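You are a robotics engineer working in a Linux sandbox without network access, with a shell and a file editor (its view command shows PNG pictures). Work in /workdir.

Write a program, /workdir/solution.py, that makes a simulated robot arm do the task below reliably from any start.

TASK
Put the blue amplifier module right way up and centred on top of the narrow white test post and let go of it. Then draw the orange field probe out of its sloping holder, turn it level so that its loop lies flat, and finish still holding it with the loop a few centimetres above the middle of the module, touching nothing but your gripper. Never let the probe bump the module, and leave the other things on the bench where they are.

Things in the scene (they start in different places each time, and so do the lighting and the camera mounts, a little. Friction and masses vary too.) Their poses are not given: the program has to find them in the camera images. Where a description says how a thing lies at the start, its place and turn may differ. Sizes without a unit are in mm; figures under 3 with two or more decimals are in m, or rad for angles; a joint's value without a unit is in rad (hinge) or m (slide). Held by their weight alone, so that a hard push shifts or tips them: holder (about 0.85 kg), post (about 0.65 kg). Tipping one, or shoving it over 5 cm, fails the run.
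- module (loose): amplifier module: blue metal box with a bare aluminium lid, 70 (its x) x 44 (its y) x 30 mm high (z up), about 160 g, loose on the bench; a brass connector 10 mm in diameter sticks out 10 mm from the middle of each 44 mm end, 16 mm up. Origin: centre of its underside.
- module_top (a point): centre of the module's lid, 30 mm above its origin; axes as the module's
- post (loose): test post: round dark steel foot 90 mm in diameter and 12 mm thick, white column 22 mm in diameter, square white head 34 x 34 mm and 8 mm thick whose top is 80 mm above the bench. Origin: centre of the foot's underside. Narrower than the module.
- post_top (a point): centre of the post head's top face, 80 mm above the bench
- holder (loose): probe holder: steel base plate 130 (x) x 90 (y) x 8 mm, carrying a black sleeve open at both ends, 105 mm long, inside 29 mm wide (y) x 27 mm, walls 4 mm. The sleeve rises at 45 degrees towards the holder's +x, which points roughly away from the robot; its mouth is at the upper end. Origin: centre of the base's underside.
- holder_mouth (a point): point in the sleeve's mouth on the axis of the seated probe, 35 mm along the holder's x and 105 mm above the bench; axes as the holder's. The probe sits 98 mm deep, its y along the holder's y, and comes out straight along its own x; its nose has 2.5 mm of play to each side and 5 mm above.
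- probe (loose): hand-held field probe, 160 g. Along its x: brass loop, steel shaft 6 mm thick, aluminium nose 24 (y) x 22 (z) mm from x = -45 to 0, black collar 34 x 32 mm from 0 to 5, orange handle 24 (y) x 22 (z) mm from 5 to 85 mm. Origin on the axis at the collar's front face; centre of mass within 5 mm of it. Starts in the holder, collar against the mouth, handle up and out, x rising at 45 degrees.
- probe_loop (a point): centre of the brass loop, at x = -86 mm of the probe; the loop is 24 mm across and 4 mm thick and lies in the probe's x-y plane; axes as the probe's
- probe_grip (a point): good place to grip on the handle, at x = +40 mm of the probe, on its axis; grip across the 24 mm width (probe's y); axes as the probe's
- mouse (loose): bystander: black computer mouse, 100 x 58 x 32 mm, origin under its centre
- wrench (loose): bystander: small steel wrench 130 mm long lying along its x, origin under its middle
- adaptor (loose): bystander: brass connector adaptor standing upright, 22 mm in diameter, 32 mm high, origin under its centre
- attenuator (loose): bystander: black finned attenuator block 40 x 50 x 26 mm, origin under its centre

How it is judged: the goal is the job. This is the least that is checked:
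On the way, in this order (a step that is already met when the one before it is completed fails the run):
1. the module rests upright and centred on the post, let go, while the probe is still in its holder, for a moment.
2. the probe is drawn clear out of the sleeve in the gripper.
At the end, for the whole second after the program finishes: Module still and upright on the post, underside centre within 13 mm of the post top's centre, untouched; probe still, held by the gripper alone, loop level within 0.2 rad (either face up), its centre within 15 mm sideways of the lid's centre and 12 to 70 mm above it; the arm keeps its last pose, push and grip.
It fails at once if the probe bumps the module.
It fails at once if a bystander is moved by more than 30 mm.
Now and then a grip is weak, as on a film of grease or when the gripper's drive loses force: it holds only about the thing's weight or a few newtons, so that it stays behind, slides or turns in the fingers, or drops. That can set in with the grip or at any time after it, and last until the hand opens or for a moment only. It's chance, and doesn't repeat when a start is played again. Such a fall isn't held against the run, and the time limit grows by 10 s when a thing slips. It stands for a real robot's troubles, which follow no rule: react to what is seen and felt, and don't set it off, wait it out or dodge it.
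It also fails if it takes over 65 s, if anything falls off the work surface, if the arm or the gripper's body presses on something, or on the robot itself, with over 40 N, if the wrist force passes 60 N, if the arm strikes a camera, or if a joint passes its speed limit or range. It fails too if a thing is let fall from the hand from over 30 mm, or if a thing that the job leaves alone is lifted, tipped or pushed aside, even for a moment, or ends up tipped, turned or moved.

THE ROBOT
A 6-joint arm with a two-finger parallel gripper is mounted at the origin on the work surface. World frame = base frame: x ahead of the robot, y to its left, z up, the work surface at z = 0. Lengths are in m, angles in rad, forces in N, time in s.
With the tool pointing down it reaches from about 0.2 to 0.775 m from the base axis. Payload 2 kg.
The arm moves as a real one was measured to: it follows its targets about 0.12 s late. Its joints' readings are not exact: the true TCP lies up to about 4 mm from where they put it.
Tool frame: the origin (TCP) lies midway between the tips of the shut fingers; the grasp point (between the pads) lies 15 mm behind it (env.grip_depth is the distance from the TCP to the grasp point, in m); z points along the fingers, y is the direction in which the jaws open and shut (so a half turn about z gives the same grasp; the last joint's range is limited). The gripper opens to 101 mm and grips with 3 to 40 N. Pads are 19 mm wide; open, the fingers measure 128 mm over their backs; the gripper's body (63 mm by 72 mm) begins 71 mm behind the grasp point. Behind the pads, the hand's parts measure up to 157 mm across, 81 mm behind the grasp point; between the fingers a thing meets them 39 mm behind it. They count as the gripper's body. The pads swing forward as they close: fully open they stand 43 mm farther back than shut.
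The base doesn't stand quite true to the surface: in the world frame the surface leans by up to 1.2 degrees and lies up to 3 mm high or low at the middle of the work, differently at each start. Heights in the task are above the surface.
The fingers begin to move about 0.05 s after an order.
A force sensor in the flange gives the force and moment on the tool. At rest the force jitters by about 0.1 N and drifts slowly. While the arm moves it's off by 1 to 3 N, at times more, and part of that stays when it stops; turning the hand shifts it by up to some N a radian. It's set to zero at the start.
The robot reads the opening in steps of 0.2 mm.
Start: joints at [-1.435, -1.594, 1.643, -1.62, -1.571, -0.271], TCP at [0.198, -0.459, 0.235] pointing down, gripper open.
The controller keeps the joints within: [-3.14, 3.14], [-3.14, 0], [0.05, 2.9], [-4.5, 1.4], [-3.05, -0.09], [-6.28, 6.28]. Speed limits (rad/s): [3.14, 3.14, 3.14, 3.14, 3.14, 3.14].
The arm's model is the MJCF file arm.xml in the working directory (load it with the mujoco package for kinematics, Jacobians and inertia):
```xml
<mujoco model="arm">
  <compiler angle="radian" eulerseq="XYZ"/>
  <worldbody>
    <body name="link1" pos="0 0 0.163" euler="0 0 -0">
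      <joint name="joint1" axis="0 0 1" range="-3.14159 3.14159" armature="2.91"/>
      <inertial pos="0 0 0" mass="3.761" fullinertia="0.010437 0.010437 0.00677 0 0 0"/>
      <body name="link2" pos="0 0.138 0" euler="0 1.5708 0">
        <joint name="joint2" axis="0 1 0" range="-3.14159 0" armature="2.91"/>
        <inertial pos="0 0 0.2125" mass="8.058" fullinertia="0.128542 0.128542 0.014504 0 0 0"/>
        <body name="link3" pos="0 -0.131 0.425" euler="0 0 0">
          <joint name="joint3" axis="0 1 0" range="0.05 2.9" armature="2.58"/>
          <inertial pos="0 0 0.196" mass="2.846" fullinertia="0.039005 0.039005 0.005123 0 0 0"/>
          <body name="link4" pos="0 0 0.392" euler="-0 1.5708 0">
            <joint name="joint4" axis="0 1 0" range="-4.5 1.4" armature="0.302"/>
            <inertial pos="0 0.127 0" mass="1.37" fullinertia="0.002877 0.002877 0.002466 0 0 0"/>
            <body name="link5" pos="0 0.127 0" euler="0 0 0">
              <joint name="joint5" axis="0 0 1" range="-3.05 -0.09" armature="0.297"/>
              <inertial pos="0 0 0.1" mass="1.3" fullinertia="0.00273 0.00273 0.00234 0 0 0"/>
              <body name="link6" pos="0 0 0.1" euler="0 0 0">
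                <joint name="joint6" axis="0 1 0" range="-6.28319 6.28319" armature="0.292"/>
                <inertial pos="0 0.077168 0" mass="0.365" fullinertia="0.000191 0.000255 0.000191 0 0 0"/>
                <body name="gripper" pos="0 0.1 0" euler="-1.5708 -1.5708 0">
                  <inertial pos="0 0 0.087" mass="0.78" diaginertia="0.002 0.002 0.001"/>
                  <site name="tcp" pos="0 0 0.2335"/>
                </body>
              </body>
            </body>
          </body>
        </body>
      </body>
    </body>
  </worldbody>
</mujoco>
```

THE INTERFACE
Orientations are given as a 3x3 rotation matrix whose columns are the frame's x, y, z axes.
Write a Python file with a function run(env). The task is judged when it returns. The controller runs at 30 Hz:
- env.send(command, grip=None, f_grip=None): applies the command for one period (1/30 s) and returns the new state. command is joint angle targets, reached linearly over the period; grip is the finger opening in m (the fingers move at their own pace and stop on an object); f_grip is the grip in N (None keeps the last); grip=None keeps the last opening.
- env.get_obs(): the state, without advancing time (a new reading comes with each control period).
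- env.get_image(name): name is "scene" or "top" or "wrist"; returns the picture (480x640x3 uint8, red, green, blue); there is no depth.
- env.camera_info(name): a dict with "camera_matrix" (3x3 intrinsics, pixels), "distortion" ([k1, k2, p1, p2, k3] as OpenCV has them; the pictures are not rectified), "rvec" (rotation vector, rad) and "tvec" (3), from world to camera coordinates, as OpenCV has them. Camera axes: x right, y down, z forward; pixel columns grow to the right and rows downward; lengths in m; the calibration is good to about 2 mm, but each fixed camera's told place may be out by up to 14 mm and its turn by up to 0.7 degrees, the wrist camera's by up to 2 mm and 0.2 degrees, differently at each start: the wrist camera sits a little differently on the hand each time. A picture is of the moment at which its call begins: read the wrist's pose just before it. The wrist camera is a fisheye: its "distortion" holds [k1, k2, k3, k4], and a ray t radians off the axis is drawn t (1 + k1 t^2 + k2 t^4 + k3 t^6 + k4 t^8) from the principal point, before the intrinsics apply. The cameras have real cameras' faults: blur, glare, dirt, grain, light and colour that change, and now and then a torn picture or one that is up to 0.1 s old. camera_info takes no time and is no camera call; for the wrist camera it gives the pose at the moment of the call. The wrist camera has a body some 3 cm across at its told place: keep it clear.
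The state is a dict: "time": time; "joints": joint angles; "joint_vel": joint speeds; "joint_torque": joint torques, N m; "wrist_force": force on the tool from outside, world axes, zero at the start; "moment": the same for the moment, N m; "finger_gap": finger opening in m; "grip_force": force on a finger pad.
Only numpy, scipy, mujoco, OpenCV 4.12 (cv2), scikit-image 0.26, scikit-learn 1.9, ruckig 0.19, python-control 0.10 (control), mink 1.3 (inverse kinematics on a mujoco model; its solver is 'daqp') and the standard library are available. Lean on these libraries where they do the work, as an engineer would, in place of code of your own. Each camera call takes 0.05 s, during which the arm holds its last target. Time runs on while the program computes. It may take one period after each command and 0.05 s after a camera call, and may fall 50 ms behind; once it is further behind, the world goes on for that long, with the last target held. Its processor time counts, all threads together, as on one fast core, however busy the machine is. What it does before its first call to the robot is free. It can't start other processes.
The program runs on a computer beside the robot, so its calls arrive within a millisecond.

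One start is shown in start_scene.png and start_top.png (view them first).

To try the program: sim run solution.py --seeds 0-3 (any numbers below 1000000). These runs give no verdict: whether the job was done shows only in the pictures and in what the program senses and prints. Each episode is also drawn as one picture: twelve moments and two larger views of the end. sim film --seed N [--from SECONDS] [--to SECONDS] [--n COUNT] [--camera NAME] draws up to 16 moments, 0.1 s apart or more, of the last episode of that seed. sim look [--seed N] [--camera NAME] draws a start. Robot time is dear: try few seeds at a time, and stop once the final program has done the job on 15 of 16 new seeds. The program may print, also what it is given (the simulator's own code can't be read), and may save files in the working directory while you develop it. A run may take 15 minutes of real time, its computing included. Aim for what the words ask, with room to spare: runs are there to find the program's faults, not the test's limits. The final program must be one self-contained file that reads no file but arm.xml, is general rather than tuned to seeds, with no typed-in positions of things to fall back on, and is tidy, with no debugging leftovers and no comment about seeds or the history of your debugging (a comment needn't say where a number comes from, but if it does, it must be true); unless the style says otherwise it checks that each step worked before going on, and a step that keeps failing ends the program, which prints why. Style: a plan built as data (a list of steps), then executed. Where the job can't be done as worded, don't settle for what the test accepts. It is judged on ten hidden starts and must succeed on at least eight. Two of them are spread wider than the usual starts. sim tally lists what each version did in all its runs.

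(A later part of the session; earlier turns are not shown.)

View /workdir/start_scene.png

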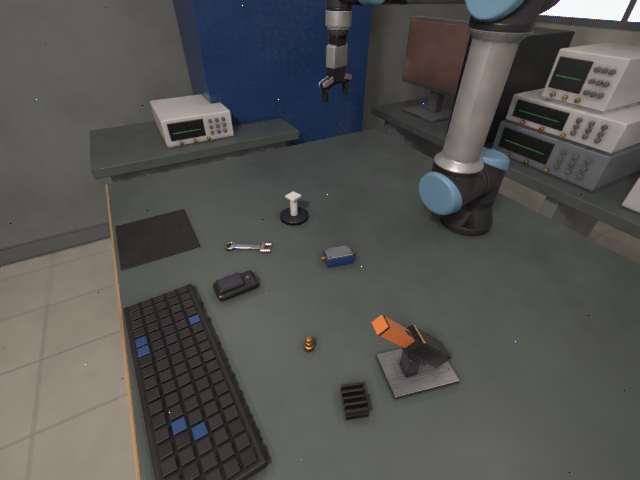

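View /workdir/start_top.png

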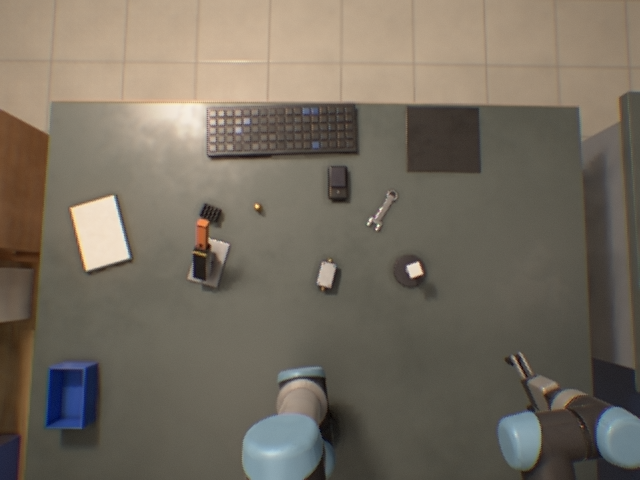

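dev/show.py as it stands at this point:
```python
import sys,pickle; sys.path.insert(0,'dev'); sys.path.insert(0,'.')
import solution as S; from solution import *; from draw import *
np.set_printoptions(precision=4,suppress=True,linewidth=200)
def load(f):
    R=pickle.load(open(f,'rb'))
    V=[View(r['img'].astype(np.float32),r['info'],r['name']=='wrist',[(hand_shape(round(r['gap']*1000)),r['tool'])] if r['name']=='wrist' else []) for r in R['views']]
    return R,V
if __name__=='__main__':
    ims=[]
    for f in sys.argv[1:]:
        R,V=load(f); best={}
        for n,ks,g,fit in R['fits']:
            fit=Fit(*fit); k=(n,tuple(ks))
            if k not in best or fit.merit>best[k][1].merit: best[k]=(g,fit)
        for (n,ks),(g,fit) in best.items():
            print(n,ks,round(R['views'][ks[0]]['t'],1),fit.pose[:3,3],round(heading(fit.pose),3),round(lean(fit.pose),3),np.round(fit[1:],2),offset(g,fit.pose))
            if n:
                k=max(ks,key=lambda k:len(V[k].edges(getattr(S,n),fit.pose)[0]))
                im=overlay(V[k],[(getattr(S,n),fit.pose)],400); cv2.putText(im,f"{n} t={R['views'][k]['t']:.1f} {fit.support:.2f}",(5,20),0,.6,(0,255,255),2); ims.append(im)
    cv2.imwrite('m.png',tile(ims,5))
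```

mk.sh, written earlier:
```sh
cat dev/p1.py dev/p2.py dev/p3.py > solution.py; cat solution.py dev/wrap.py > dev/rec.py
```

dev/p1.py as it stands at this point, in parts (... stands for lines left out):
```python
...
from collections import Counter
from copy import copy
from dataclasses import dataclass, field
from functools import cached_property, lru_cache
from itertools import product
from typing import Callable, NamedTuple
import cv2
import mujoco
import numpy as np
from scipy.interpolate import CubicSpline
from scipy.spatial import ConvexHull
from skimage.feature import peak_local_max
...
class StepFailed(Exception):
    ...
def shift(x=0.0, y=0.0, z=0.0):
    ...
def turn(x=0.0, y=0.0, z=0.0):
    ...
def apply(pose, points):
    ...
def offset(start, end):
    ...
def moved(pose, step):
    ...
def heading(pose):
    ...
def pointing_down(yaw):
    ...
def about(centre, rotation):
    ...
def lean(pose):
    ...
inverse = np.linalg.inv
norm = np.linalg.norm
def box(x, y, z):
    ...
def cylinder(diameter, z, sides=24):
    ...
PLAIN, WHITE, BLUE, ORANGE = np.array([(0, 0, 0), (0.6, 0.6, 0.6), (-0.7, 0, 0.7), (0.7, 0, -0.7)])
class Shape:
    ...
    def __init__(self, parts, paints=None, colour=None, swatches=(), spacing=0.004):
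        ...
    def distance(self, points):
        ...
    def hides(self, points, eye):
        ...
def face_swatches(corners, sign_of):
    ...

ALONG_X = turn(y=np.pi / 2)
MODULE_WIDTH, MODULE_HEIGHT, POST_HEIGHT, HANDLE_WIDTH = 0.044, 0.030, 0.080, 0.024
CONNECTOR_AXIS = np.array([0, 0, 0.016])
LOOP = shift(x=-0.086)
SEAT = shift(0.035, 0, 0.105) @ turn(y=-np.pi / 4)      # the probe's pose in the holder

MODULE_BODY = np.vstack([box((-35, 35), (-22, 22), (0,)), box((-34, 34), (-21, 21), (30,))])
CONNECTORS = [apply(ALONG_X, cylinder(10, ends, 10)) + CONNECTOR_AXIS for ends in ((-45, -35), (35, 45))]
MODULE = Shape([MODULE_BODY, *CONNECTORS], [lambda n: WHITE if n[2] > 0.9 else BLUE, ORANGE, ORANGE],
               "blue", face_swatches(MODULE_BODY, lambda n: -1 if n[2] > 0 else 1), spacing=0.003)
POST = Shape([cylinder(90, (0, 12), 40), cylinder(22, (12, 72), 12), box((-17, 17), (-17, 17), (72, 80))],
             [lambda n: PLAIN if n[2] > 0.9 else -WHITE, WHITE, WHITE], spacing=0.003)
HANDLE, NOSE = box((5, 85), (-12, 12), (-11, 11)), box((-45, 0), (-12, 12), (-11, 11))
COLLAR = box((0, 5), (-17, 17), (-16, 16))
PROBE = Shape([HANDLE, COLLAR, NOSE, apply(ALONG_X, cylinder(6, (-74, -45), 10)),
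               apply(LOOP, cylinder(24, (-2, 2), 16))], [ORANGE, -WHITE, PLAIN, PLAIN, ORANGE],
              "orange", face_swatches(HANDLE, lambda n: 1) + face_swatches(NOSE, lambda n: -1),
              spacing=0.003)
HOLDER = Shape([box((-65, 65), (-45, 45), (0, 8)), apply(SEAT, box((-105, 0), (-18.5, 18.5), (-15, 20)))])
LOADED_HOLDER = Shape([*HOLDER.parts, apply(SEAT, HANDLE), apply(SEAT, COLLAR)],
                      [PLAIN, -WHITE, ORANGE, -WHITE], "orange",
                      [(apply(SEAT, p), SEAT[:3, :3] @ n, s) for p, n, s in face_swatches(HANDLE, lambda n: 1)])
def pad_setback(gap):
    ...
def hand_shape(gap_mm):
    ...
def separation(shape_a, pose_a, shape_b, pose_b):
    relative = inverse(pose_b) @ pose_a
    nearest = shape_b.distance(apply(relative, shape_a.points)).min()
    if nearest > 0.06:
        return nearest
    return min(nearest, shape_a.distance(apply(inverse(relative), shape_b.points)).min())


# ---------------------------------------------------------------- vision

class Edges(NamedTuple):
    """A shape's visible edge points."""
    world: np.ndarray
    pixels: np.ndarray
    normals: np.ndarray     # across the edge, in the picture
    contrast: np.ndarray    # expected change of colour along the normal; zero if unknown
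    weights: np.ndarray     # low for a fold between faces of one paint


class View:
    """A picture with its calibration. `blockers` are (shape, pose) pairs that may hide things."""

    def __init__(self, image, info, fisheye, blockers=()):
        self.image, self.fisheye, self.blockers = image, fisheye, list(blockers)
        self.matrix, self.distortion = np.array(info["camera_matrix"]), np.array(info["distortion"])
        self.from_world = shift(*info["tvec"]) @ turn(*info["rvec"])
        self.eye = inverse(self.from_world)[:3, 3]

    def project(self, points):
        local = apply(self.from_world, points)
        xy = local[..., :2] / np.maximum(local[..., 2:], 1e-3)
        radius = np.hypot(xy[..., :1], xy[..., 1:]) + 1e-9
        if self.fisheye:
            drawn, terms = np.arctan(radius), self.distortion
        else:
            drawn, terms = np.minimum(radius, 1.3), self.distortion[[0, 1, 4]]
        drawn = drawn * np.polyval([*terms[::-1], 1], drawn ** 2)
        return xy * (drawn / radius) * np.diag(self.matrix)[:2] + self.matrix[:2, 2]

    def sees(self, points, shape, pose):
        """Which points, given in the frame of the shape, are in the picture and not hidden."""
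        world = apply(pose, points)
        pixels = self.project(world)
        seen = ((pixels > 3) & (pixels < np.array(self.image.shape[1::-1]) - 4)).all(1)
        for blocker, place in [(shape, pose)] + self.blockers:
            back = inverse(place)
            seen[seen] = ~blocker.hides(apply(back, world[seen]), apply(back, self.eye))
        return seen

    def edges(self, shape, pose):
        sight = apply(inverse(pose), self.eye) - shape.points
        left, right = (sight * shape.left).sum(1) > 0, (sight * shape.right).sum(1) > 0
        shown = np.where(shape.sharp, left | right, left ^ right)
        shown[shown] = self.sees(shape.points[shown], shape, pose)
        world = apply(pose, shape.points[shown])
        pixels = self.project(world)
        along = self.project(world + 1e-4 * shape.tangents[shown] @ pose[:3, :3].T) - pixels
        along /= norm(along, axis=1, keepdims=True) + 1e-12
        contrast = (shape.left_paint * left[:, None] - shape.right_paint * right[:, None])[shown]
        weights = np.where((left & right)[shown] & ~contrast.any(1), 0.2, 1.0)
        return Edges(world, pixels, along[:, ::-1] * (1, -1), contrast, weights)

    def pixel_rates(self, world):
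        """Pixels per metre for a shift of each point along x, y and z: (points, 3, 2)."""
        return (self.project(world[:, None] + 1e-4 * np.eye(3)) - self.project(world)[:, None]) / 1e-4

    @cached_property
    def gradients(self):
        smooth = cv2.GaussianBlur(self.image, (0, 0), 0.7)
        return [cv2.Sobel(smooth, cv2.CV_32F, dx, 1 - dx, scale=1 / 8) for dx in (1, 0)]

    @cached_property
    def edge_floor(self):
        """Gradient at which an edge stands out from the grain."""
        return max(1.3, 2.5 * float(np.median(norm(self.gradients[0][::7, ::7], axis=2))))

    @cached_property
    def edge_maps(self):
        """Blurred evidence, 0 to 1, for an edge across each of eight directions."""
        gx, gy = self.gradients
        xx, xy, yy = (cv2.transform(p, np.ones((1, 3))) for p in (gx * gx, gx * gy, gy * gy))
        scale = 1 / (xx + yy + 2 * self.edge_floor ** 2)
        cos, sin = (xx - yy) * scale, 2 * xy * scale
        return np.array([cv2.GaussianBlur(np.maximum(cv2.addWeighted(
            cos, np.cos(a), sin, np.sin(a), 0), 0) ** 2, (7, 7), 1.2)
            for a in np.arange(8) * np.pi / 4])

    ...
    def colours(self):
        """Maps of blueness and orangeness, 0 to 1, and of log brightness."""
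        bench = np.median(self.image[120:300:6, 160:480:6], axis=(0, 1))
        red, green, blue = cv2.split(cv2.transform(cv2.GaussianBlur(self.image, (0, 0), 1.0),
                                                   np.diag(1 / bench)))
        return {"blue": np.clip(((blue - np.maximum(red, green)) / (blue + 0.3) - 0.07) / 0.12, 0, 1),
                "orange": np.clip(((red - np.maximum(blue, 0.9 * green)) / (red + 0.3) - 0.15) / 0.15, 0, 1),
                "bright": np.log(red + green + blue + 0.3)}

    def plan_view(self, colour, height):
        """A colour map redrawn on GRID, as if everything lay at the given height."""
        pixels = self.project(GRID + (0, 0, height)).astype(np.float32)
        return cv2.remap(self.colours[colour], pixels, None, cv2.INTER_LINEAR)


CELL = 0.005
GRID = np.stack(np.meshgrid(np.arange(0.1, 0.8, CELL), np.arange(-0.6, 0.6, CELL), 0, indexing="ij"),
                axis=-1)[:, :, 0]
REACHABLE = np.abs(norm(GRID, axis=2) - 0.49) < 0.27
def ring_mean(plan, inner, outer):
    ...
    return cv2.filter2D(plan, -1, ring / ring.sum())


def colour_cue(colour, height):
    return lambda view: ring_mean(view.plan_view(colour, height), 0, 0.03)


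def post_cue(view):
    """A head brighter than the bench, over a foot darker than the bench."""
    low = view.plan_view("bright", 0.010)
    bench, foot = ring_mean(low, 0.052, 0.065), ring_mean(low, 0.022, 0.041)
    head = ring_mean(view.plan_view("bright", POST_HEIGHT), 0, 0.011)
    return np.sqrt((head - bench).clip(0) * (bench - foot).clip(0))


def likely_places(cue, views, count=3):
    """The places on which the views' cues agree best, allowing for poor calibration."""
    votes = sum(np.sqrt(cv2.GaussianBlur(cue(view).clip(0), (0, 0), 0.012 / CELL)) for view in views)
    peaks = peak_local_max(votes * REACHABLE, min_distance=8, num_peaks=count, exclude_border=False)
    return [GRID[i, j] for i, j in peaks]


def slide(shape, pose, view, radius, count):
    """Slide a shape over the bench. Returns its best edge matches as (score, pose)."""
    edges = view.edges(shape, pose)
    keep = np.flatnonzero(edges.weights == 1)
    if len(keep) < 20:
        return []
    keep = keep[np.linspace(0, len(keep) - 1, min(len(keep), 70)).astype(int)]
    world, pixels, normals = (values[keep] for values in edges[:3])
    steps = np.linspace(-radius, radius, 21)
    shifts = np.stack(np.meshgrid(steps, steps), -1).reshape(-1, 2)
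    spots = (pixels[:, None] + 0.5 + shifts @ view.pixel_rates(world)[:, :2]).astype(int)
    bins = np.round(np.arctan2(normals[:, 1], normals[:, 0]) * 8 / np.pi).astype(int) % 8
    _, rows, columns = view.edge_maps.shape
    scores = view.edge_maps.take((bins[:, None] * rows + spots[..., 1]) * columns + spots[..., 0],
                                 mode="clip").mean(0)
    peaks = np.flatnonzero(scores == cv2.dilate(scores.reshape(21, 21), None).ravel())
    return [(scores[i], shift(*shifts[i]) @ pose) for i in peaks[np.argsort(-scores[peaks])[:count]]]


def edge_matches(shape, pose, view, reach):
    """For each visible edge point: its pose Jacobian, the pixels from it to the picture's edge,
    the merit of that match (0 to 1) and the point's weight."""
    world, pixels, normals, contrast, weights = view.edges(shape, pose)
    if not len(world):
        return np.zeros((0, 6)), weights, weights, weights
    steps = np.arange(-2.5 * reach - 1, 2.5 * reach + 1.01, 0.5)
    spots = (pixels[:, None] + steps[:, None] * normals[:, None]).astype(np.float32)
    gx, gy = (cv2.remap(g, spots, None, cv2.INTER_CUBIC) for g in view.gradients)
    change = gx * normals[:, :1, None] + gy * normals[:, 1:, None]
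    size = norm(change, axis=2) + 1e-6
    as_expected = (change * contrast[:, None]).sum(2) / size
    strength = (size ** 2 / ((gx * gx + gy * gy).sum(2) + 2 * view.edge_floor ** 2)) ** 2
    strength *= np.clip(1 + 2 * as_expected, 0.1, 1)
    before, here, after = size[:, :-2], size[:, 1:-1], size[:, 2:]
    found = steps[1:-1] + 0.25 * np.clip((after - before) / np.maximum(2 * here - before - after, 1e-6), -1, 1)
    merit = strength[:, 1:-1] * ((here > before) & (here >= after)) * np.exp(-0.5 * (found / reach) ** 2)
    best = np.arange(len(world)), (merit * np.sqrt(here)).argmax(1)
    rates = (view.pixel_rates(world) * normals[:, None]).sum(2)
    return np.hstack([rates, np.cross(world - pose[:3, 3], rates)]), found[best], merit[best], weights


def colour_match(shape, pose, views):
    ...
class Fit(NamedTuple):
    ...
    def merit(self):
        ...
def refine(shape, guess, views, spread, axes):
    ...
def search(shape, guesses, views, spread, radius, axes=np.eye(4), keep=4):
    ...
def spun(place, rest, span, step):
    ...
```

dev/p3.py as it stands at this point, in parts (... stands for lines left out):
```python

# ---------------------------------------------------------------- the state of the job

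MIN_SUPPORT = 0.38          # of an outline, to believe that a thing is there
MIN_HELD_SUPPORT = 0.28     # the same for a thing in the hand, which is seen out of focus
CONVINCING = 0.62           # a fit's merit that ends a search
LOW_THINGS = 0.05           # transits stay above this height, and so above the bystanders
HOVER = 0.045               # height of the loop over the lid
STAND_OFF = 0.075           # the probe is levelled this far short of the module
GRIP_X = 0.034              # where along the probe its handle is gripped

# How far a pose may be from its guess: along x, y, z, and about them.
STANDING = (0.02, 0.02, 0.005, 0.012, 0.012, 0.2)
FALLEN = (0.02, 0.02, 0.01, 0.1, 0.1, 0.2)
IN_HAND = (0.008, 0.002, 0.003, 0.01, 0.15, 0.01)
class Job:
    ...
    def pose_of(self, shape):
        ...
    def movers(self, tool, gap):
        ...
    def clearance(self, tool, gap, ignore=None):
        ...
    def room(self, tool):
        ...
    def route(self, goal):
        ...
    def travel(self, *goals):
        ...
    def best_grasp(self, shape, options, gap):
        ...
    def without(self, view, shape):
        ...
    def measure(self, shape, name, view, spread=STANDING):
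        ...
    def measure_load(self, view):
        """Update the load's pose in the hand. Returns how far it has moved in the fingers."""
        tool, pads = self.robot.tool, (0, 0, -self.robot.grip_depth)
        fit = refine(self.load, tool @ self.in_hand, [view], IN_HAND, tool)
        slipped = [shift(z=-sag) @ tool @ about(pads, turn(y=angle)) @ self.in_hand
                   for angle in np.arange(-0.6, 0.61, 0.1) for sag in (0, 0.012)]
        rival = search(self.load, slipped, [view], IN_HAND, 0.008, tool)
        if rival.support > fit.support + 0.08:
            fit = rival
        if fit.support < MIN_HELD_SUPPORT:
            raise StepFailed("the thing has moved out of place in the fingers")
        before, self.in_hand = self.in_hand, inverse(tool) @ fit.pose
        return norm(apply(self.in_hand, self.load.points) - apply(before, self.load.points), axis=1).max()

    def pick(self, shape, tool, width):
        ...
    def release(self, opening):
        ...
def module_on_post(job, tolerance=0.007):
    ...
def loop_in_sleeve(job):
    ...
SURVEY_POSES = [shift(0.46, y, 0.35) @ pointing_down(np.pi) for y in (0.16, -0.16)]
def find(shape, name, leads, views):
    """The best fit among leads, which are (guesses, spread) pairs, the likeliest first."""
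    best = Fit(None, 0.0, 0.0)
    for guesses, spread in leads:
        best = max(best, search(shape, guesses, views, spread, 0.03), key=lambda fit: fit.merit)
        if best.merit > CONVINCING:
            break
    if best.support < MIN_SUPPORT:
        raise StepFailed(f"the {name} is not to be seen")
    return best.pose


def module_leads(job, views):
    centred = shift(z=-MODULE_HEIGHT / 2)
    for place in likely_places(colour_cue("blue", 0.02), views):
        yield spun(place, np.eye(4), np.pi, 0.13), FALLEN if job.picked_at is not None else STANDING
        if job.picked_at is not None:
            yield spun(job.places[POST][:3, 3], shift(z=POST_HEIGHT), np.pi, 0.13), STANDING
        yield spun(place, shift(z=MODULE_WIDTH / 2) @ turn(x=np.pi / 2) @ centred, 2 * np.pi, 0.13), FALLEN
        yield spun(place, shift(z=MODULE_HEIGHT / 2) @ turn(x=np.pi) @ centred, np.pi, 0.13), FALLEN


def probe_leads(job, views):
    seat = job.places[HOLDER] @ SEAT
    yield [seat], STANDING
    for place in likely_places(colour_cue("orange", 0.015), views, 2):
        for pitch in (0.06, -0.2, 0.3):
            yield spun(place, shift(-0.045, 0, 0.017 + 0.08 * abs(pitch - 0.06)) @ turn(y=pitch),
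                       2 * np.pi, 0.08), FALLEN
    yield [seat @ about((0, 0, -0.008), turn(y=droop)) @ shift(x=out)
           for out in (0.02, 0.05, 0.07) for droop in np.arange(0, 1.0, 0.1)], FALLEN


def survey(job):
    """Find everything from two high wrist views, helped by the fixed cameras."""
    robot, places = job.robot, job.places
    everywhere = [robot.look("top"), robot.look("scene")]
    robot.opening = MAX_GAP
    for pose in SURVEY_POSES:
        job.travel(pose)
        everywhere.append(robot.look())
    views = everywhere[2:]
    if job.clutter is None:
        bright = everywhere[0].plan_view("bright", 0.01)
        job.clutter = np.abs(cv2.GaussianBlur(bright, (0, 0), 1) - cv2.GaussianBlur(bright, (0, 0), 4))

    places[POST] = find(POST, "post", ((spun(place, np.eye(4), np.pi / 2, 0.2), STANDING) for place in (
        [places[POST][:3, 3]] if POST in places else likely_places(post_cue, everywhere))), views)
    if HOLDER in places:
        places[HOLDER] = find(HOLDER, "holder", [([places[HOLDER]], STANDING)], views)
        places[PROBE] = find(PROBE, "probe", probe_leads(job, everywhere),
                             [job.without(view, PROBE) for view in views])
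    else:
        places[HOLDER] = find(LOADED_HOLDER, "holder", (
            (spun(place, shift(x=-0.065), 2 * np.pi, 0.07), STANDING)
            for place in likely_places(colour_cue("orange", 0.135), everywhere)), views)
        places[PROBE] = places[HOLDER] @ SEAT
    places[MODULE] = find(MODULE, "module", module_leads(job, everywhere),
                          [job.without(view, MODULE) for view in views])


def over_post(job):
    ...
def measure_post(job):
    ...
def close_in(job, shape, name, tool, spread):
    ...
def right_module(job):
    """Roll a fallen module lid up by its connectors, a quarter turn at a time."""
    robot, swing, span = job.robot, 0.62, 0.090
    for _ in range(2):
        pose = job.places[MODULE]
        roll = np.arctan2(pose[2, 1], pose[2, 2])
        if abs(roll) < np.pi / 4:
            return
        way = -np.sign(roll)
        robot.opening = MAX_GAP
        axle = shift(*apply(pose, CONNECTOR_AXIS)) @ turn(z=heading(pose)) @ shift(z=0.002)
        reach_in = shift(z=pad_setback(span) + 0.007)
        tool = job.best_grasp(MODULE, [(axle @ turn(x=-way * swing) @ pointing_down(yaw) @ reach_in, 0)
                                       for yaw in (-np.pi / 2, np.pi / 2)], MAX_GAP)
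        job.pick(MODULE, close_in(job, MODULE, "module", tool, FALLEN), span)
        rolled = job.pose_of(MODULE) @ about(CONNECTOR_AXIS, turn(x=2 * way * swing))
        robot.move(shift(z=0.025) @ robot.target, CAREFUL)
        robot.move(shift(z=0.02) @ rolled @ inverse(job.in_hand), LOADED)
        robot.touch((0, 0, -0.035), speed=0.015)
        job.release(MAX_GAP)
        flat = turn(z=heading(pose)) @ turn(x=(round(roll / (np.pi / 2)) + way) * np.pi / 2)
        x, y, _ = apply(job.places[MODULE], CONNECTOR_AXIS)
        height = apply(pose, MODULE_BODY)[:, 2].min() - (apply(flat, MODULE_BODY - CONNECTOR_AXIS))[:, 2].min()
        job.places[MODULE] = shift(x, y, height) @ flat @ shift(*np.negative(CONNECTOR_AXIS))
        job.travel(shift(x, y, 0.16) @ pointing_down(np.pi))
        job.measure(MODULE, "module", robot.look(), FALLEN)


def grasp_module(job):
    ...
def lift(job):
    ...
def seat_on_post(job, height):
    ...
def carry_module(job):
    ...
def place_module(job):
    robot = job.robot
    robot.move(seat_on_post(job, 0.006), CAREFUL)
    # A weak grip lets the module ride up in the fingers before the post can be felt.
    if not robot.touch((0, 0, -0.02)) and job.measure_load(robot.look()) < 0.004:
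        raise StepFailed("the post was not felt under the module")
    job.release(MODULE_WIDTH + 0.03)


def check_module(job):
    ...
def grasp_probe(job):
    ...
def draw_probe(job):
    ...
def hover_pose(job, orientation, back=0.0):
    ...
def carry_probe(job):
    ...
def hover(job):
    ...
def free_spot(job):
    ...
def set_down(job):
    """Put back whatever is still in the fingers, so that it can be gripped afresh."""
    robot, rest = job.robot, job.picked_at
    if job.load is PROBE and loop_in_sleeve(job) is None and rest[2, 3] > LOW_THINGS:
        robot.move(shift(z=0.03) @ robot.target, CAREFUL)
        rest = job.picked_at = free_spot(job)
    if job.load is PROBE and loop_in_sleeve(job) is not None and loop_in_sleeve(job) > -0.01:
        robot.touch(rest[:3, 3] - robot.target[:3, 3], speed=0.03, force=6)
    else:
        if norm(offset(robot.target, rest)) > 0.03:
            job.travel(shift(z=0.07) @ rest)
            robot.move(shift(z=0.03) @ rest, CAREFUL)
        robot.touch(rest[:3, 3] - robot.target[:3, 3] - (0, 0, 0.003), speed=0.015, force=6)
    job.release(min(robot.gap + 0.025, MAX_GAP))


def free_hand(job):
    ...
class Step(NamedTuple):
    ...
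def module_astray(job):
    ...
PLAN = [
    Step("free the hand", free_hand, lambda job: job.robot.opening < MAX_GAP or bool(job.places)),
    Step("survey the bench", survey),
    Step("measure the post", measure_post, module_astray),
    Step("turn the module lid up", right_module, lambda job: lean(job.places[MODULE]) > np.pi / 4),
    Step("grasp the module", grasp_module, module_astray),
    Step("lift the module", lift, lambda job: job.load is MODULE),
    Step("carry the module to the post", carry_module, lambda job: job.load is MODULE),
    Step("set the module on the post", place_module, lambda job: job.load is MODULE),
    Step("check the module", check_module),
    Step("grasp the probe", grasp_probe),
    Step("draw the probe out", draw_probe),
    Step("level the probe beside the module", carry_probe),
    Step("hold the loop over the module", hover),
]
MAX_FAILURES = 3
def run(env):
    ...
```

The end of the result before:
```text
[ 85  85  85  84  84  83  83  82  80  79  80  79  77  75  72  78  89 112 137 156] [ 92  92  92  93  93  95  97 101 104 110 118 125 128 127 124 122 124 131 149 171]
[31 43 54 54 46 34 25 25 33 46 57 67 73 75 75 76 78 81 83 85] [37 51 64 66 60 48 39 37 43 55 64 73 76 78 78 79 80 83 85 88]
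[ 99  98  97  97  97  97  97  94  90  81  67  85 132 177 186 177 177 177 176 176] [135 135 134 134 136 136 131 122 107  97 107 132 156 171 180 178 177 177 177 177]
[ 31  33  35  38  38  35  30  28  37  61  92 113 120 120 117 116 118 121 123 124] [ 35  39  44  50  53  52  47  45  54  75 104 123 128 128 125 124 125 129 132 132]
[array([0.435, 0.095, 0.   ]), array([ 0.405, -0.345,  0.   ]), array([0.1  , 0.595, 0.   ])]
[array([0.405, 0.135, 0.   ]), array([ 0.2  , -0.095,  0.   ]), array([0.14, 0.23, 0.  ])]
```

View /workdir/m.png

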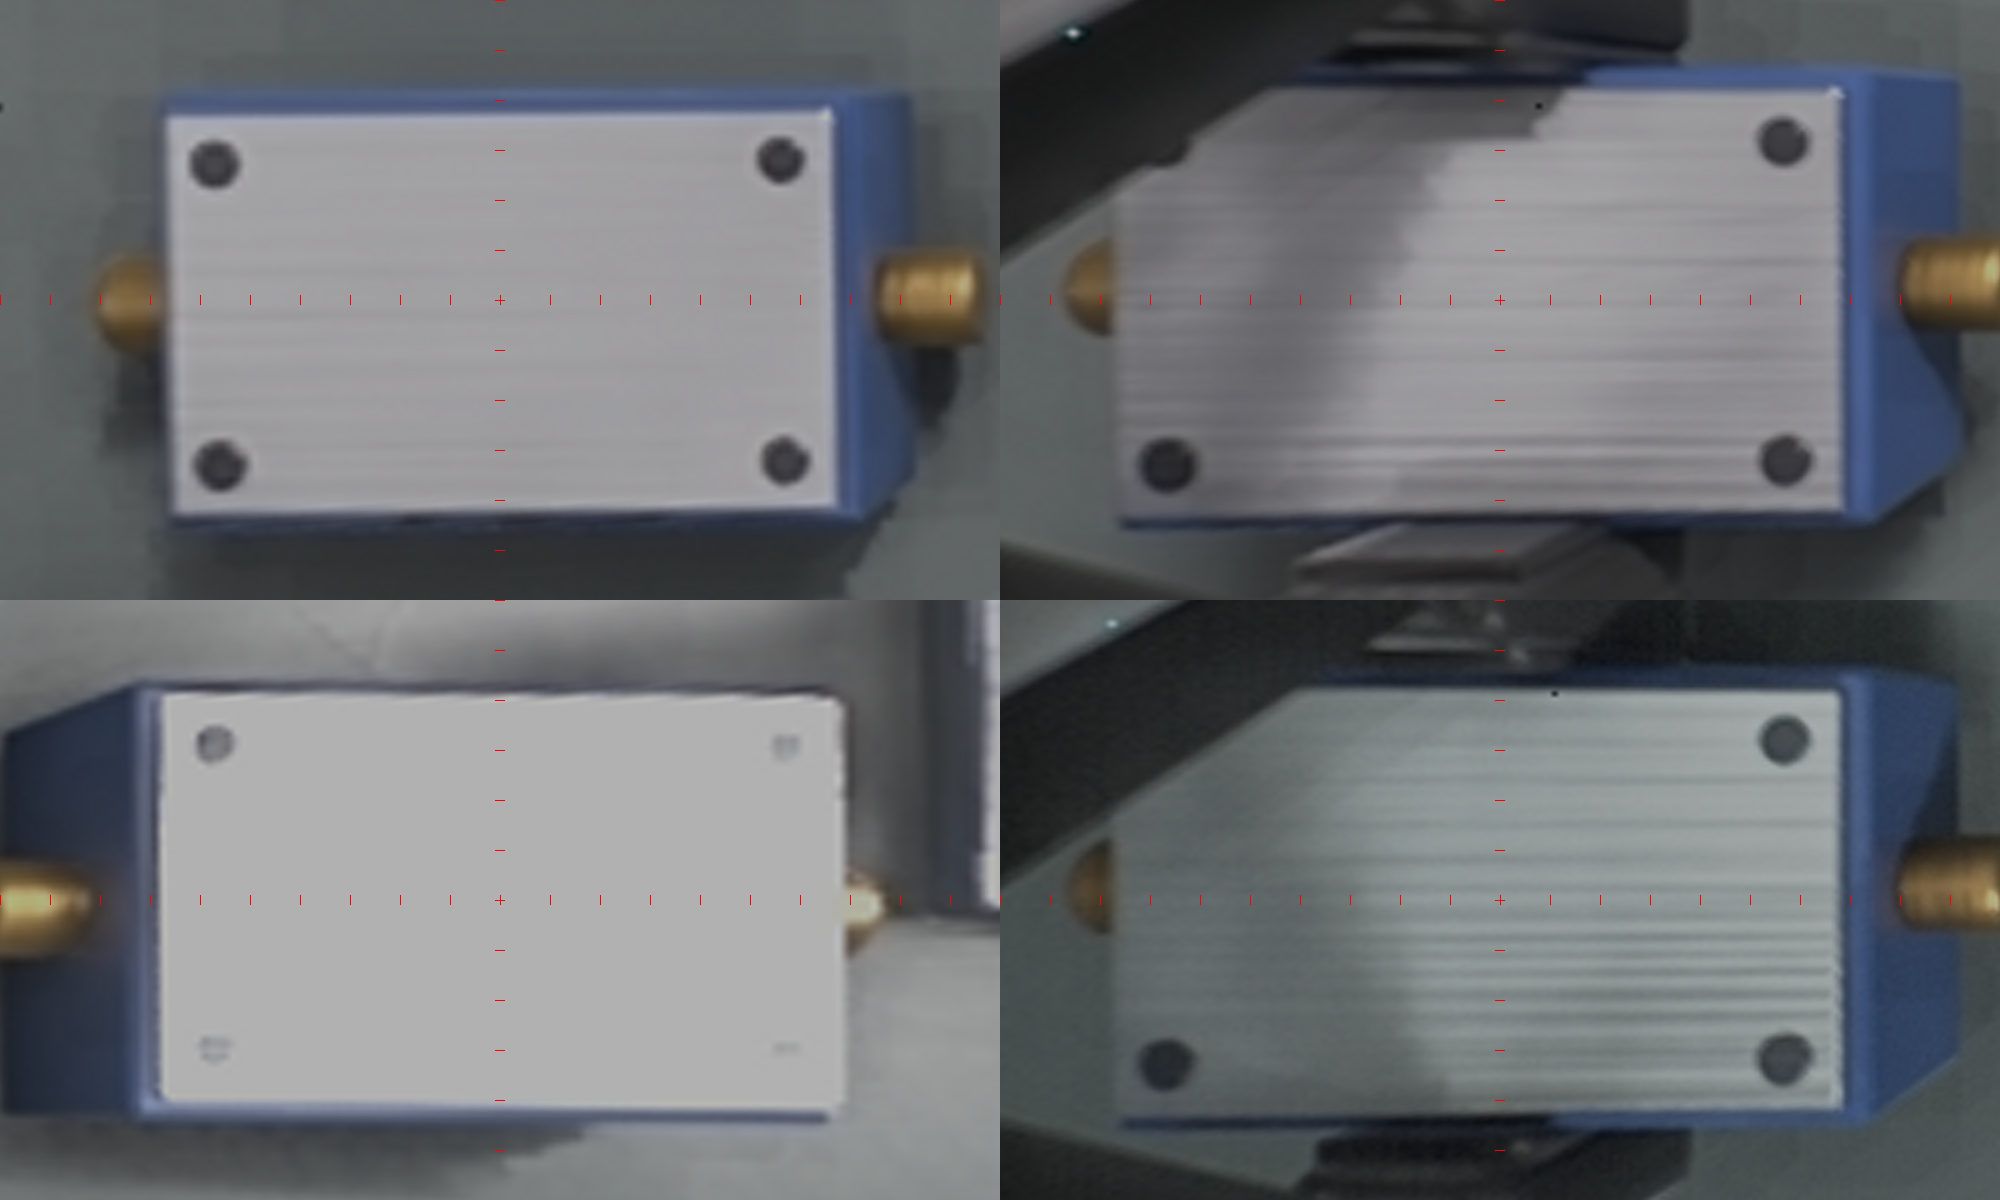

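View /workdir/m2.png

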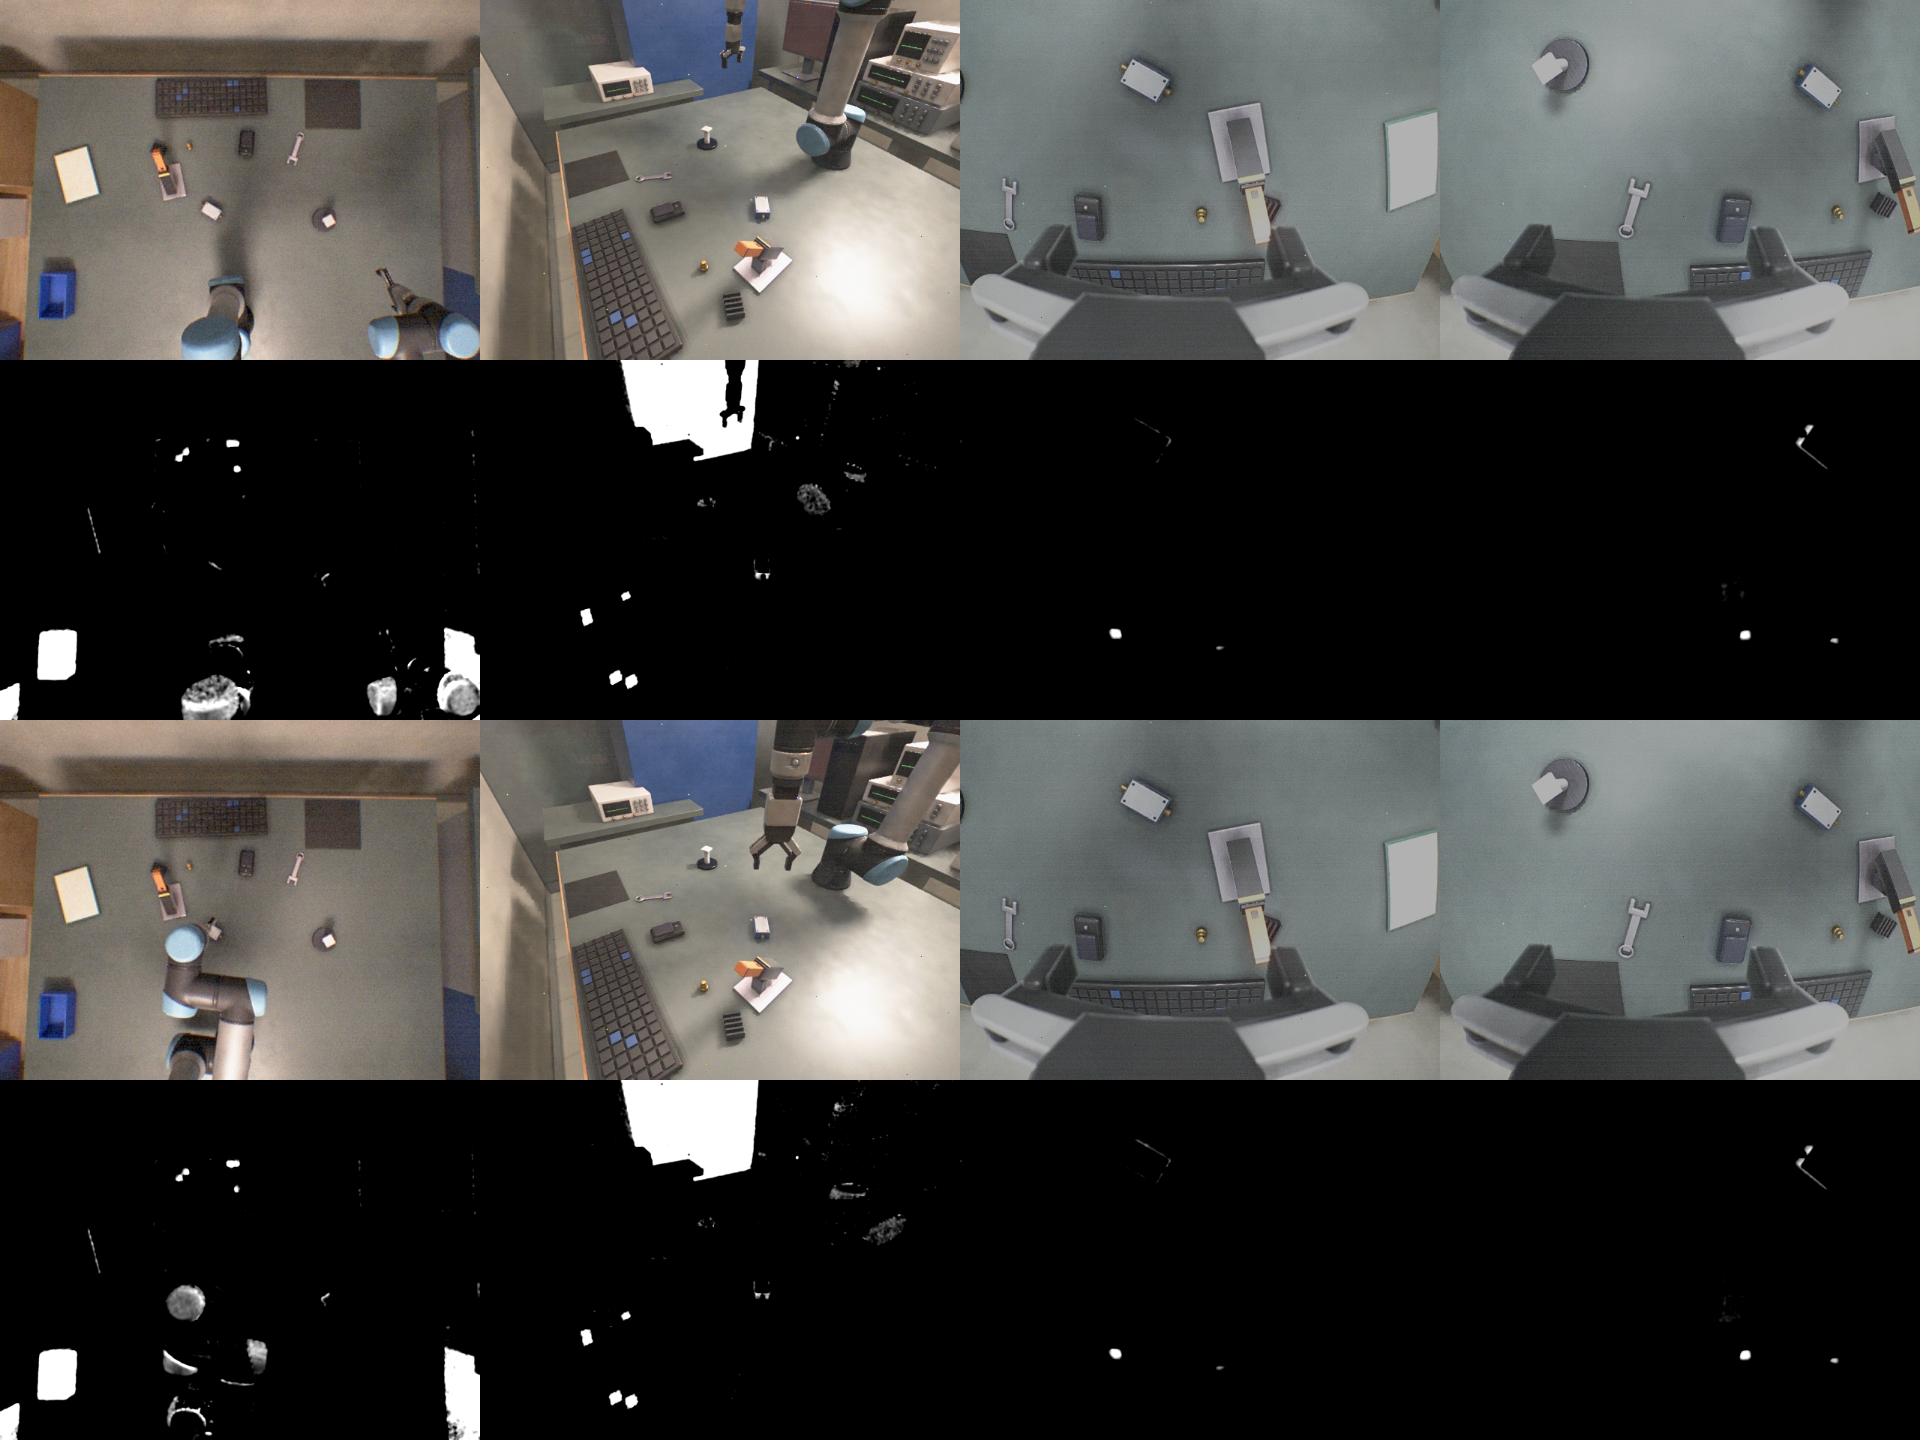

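```bash
cd /workdir; python - <<'E'
s=open('dev/p1.py').read()
def rep(a,b,new):
    global s
    i=s.index(a); j=s.index(b,i); s=s[:i]+new+s[j:]
def sub(a,b):
    global s
    assert a in s,a; s=s.replace(a,b)
sub("box((-34, 34), (-21, 21), (30,))","box((-33, 33), (-20, 20), (30,))")
rep("MODULE = Shape","               \"blue\"",'''SCREWS = [cylinder(5, (30, 30.1), 6) + (x, y, 0) for x in (-0.028, 0.028) for y in (-0.015, 0.015)]
MODULE = Shape([MODULE_BODY, *CONNECTORS, *SCREWS],
               [lambda n: WHITE if n[2] > 0.9 else BLUE, *[ORANGE] * 2, *[-WHITE] * 4],
''')
rep("    @cached_property\n    def edge_floor","    @cached_property\n    def edge_maps",'''    @cached_property
    def edge_floor(self):
        """Map of the squared gradient at which an edge stands out from grain and nearby edges."""
        energy = cv2.transform(sum(g * g for g in self.gradients), np.ones((1, 3)))
        grain = max(3.4, 5 * float(np.median(energy[::7, ::7])))
        return np.maximum(0.012 * cv2.dilate(energy, np.ones((13, 13), np.uint8)), grain)

''')
sub("xx + yy + 2 * self.edge_floor ** 2","xx + yy + self.edge_floor")
sub("    strength = (size ** 2 / ((gx * gx + gy * gy).sum(2) + 2 * view.edge_floor ** 2)) ** 2","    floor = cv2.remap(view.edge_floor, spots, None, cv2.INTER_NEAREST)\n    strength = (size ** 2 / ((gx * gx + gy * gy).sum(2) + floor + 1e-6)) ** 2")
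sub("/ (blue + 0.3) - 0.07) / 0.12","/ (blue + 0.3) - 0.04) / 0.12")
sub("def post_cue",'''def lid_cue(view):
    """A patch the size of the module's lid that is brighter than its surroundings."""
    plan = view.plan_view("bright", MODULE_HEIGHT)
    return ring_mean(plan, 0, 0.02) - ring_mean(plan, 0.04, 0.055)


def post_cue''')
sub("    steps = np.linspace(-radius, radius, 21)\n","    steps = np.linspace(-radius, radius, max(21, round(radius / 0.0014)))\n")
sub("scores.reshape(21, 21)","scores.reshape(len(steps), -1)")
sub('''cv2.remap(self.colours[colour], pixels, None, cv2.INTER_LINEAR)''','''cv2.remap(self.colours[colour], pixels, None, cv2.INTER_LINEAR, borderMode=cv2.BORDER_REPLICATE)''')
sub("peak_local_max(votes * REACHABLE, min_distance=8, num_peaks=count, exclude_border=False)","peak_local_max(votes * REACHABLE, min_distance=8, num_peaks=count, threshold_rel=0.1)")
open('dev/p1.py','w').write(s)

s=open('dev/p3.py').read()
sub("search(shape, guesses, views, spread, 0.03)","search(shape, guesses, views, spread, 0.04)")
rep("def module_leads","def probe_leads",'''def module_leads(job, views):
    handled = job.picked_at is not None
    blue, bright = (likely_places(cue, views) for cue in (colour_cue("blue", 0.02), lid_cue))
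    for place in blue[:1] + bright + blue[1:]:
        yield spun(place, np.eye(4), np.pi, 0.13), FALLEN if handled else STANDING
    for place in blue:
        for roll, height in ((np.pi / 2, MODULE_WIDTH), (np.pi, MODULE_HEIGHT)):
            rest = shift(z=height / 2) @ turn(x=roll) @ shift(z=-MODULE_HEIGHT / 2)
            yield spun(place, rest, 2 * np.pi, 0.13), FALLEN


''')
sub('''    everywhere = [robot.look("top"), robot.look("scene")]
''','''    everywhere = [robot.look("scene")]
    if job.clutter is None:                     # later the arm hides the bench from the top camera
        everywhere.append(robot.look("top"))
        bright = everywhere[1].plan_view("bright", 0.01)
        job.clutter = np.abs(cv2.GaussianBlur(bright, (0, 0), 1) - cv2.GaussianBlur(bright, (0, 0), 4))
''')
rep("    views = everywhere[2:]","\n    places[POST] =","    views = everywhere[-2:]\n")
sub('''    blue, bright =''','''    if handled:
        yield spun(job.places[POST][:3, 3], shift(z=POST_HEIGHT), np.pi, 0.13), STANDING
    blue, bright =''')
rep("        slipped = [","        if fit.support < MIN_HELD",'''        if fit.support < 0.55:
            slipped = [shift(z=-sag) @ tool @ about(pads, turn(y=angle)) @ self.in_hand
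                       for angle in np.arange(-0.6, 0.61, 0.1) for sag in (0, 0.012)]
            rival = search(self.load, slipped, [view], IN_HAND, 0.008, tool)
            if rival.support > fit.support + 0.12:
                fit = rival
''')
sub("speed=0.015, force=6","speed=0.012, force=5"); sub("speed=0.015)","speed=0.012)")
sub("seat_on_post(job, 0.006)","seat_on_post(job, 0.008)"); sub("robot.touch((0, 0, -0.02))","robot.touch((0, 0, -0.022))")
open('dev/p3.py','w').write(s)
E
sh dev/mk.sh
cat > dev/reg.py <<'E'
"""Replay the recorded surveys, close-ups and in-hand views through the current vision code."""
import sys,glob,time; sys.path.insert(0,'dev')
from show import *
from multiprocessing import Pool
def one(f):
    R,V=load(f); out=[f]; t=time.process_time()
    class Rb:
        grip_depth=.015; it=iter(V)
        def look(s,c='wrist'): return next(s.it) if c=='wrist' else [v for v,r in zip(V,R['views']) if r['name']==c][0]
    rb=Rb(); rb.it=iter(V[2:]); job=Job(rb); job.travel=lambda *a:0
    sf=S.search; L=[]
    def se(sh,*a,**k):
        r=sf(sh,*a,**k); L.append(f"{[n for n in ('POST','MODULE','LOADED_HOLDER') if getattr(S,n) is sh][0][0]}{r.support:.2f}/{r.colour:.1f}"); return r
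    S.search=se
    try: survey(job)
    except StepFailed as e: out.append(str(e))
    S.search=sf; out.append(' '.join(L)+f' cpu {time.process_time()-t:.1f}')
    first={}
    for n,ks,g,fit in R['fits']: first.setdefault((n,tuple(ks)),[]).append((g,Fit(*fit)))
    keys=[k for k in first if k[0]=='MODULE' and len(k[1])==1][:3]
    if len(keys)==3:
        k0,k1,k2=[k[1][0] for k in keys]
        old=max(first[keys[0]],key=lambda x:x[1].merit)[1].pose
        c=search(MODULE,[job.places[MODULE]],[V[k0]],STANDING,.012); out.append(f"close {c.support:.2f} dz {1e3*offset(job.places[MODULE],c.pose)[2]:.1f} lean {lean(c.pose):.3f}")
        T=R['views'][k1]['tool']; g=first[keys[1]][0][0]@inverse(old)@c.pose if abs(heading(old@inverse(c.pose)))<1 else first[keys[1]][0][0]@inverse(old)@c.pose@turn(z=np.pi)
        ih=inverse(T)@g
        for k in (k1,k2):
            job.load=MODULE; job.in_hand=ih; rb.tool=R['views'][k]['tool']
            try: m=job.measure_load(V[k]); out.append(f"hand {1e3*m:.1f} {1e3*offset(ih,job.in_hand)[[0,1,2,4]].round(4)} {refine(MODULE,rb.tool@ih,[V[k]],IN_HAND,rb.tool).support:.2f}")
            except StepFailed as e: out.append('lost')
    return ' | '.join(out)
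if __name__=='__main__':
    for r in Pool(4).map(one,sys.argv[1:] or sorted(glob.glob('data/r*'))): print(r)
E
export OMP_NUM_THREADS=1 OPENBLAS_NUM_THREADS=1; python dev/reg.py
```

```text
data/r17142294783.pkl | P0.56/0.0 P0.29/0.0 P0.16/0.0 L0.60/-0.6 L0.00/0.0 L0.29/0.0 M0.47/0.8 cpu 7.6
data/r17405447048.pkl | P0.56/0.0 P0.29/0.0 P0.16/0.0 L0.60/-0.6 L0.00/0.0 L0.29/0.0 M0.47/0.8 cpu 7.4 | close 0.46 dz 0.7 lean 0.004 | hand 2.7 [ -0.4   1.8   0.6 -30.6] 0.57 | hand 2.4 [ -0.    1.6   1.  -15.3] 0.61
data/r17986256434.pkl | P0.58/0.0 P0.24/0.0 P0.14/0.0 L0.59/-0.7 L0.00/0.0 L0.11/0.0 M0.48/0.8 cpu 7.6 | close 0.45 dz 0.3 lean 0.002 | hand 2.6 [ -0.5   1.6   0.7 -27.6] 0.57 | hand 2.2 [  0.    1.6   0.8 -13.2] 0.59
data/r17987444951.pkl | P0.62/0.0 P0.12/0.0 P0.17/0.0 L0.64/-0.1 M0.56/0.9 cpu 5.5 | close 0.58 dz 2.6 lean 0.027 | hand 3.6 [ -0.5  -0.1  -1.3 -46.6] 0.58 | hand 2.3 [ -1.2  -0.4   0.2 -46.7] 0.55
data/r18097965071.pkl | P0.54/0.0 P0.14/0.0 P0.13/0.0 L0.52/0.9 M0.55/0.7 cpu 4.6 | close 0.62 dz 5.8 lean 0.006 | hand 0.5 [ 0.2  0.2 -0.1 -4.9] 0.62 | hand 1.6 [ 0.8  0.3 -1.1  8.6] 0.61
data/r18102689333.pkl | P0.67/0.0 L0.62/0.7 M0.46/0.8 cpu 3.5 | close 0.69 dz -1.9 lean 0.014 | hand 0.8 [ -0.1  -0.2   0.3 -11.8] 0.68 | hand 1.4 [  0.1  -0.1  -0.1 -24.6] 0.59
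data/r18111156048.pkl | P0.73/0.0 L0.62/0.8 M0.55/1.0 cpu 3.4 | close 0.65 dz -3.1 lean 0.009 | hand 2.3 [ 0.2 -1.9 -0.3 -7.9] 0.36 | hand 5.6 [  0.3  -1.7   3.1 -44.5] 0.37
data/r18135532606.pkl | P0.60/0.0 P0.18/0.0 P0.11/0.0 L0.60/0.9 M0.44/0.9 M0.44/0.9 M0.20/0.2 M0.26/0.4 M0.30/0.1 M0.32/0.2 M0.30/-1.0 M0.39/-0.7 M0.20/-0.0 M0.43/-1.0 M0.46/-1.0 M0.43/-1.0 cpu 17.2 | close 0.70 dz -2.4 lean 0.012 | hand 1.7 [-0.2  1.3  0.9 -5.9] 0.68 | lost
data/r18193070772.pkl | P0.56/0.0 P0.16/0.0 P0.13/0.0 L0.56/1.0 M0.49/1.0 cpu 5.2 | close 0.66 dz 0.2 lean 0.003 | hand 1.7 [ -0.7   0.7   0.8 -13.7] 0.64 | hand 2.1 [ -0.8   0.6   1.  -20. ] 0.61
data/r18217750134.pkl | P0.65/0.0 L0.63/-0.4 L0.00/0.0 M0.47/0.8 cpu 4.9
```

```bash
cd /workdir; python - <<'E'
s=open('dev/p1.py').read()
def sub(a,b):
    global s
    assert a in s,a; s=s.replace(a,b)
sub('''    steps = np.arange(-2.5 * reach''','''    reach *= max(1.15, 0.33 / norm(world[0] - view.eye))     # near things are blurred, and large
    steps = np.arange(-2.5 * reach''')
sub("0.012 * cv2.dilate","0.006 * cv2.dilate")
open('dev/p1.py','w').write(s)
s=open('dev/p3.py').read()
sub("fit = refine(self.load, tool @ self.in_hand, [view], IN_HAND, tool)","fit = search(self.load, [tool @ self.in_hand], [view], IN_HAND, 0.003, tool, keep=2)")
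sub("MIN_SUPPORT = 0.38 ","MIN_SUPPORT = 0.35 "); sub("CONVINCING = 0.62","CONVINCING = 0.55")
open('dev/p3.py','w').write(s)
E
sh dev/mk.sh; export OMP_NUM_THREADS=1 OPENBLAS_NUM_THREADS=1; python dev/reg.py; python - <<'E'
import sys,cProfile,pstats; sys.path.insert(0,'dev')
import reg
cProfile.run("reg.one('data/r18102689333.pkl')",'/tmp/p'); pstats.Stats('/tmp/p').sort_stats('tottime').print_stats(10)
E
```

```text
data/r17142294783.pkl | P0.62/0.0 L0.64/-0.6 L0.00/0.0 L0.19/0.0 M0.53/0.8 cpu 5.6
data/r17405447048.pkl | P0.62/0.0 L0.64/-0.6 L0.00/0.0 L0.19/0.0 M0.53/0.8 cpu 5.7 | close 0.50 dz 1.1 lean 0.004 | hand 2.9 [ -0.6   1.8   1.1 -25.8] 0.70 | hand 2.3 [ -0.    1.8   0.6 -14.2] 0.72
data/r17986256434.pkl | P0.64/0.0 L0.64/-0.7 L0.00/0.0 L0.17/0.0 M0.53/0.8 cpu 5.7 | close 0.49 dz 0.8 lean 0.003 | hand 2.8 [ -0.7   1.8   1.1 -24.5] 0.71 | hand 2.1 [ -0.    1.8   0.5 -13.1] 0.72
data/r17987444951.pkl | P0.68/0.0 L0.69/-0.0 M0.60/0.9 cpu 3.7 | close 0.66 dz 2.4 lean 0.029 | hand 2.8 [ -1.   -0.6   1.1 -34.5] 0.75 | hand 3.3 [ -1.3  -0.4   1.4 -37. ] 0.77
data/r18097965071.pkl | P0.59/0.0 L0.57/0.9 M0.58/0.7 cpu 3.3 | close 0.64 dz 5.2 lean 0.009 | hand 1.5 [ 0.7  0.5 -1.  -0.6] 0.73 | hand 2.3 [ 1.2  0.3 -1.4 14.4] 0.70
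data/r18102689333.pkl | P0.72/0.0 L0.67/0.7 M0.52/0.8 cpu 3.5 | close 0.74 dz -2.1 lean 0.016 | hand 1.0 [ -0.1  -0.5   0.4 -10.6] 0.77 | hand 1.5 [  0.2  -0.1  -0.4 -22.2] 0.72
data/r18111156048.pkl | P0.78/0.0 L0.68/0.8 M0.60/1.0 cpu 3.3 | close 0.70 dz -3.6 lean 0.019 | hand 3.1 [ 0.2 -2.7  0.3 -1.8] 0.76 | hand 5.1 [  0.7  -2.1   3.  -34.5] 0.71
data/r18135532606.pkl | P0.66/0.0 L0.66/0.9 M0.49/0.9 cpu 3.4 | close 0.76 dz -2.3 lean 0.019 | hand 1.9 [ 0.1  1.6  0.2 -5.7] 0.78 | lost
data/r18193070772.pkl | P0.61/0.0 L0.61/1.0 M0.55/1.0 cpu 3.8 | close 0.72 dz 0.3 lean 0.003 | hand 1.3 [ -0.4   0.7   0.4 -11.8] 0.73 | hand 1.6 [ -0.5   0.6   0.7 -15.3] 0.69
data/r18217750134.pkl | P0.69/0.0 L0.68/-0.4 M0.53/0.8 cpu 3.3
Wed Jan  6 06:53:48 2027    /tmp/p

         532773 function calls (532757 primitive calls) in 5.348 seconds

   Ordered by: internal time
   List reduced from 361 to 10 due to restriction <10>

   ncalls  tottime  percall  cumtime  percall filename:lineno(function)
     1750    0.904    0.001    1.176    0.001 /workdir/solution.py:132(hides)
      249    0.439    0.002    1.940    0.008 /workdir/solution.py:337(slide)
    24619    0.410    0.000    0.410    0.000 {method 'reduce' of 'numpy.ufunc' objects}
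     3058    0.360    0.000    0.680    0.000 /workdir/solution.py:222(project)
      342    0.323    0.001    2.332    0.007 /workdir/solution.py:356(edge_matches)
     1047    0.271    0.000    0.271    0.000 {remap}
     8458    0.208    0.000    0.211    0.000 /workdir/solution.py:43(apply)
      591    0.199    0.000    2.039    0.003 /workdir/solution.py:243(edges)
        6    0.123    0.021    0.402    0.067 /workdir/solution.py:108(__init__)
     8685    0.115    0.000    0.115    0.000 {method 'astype' of 'numpy.ndarray' objects}
```

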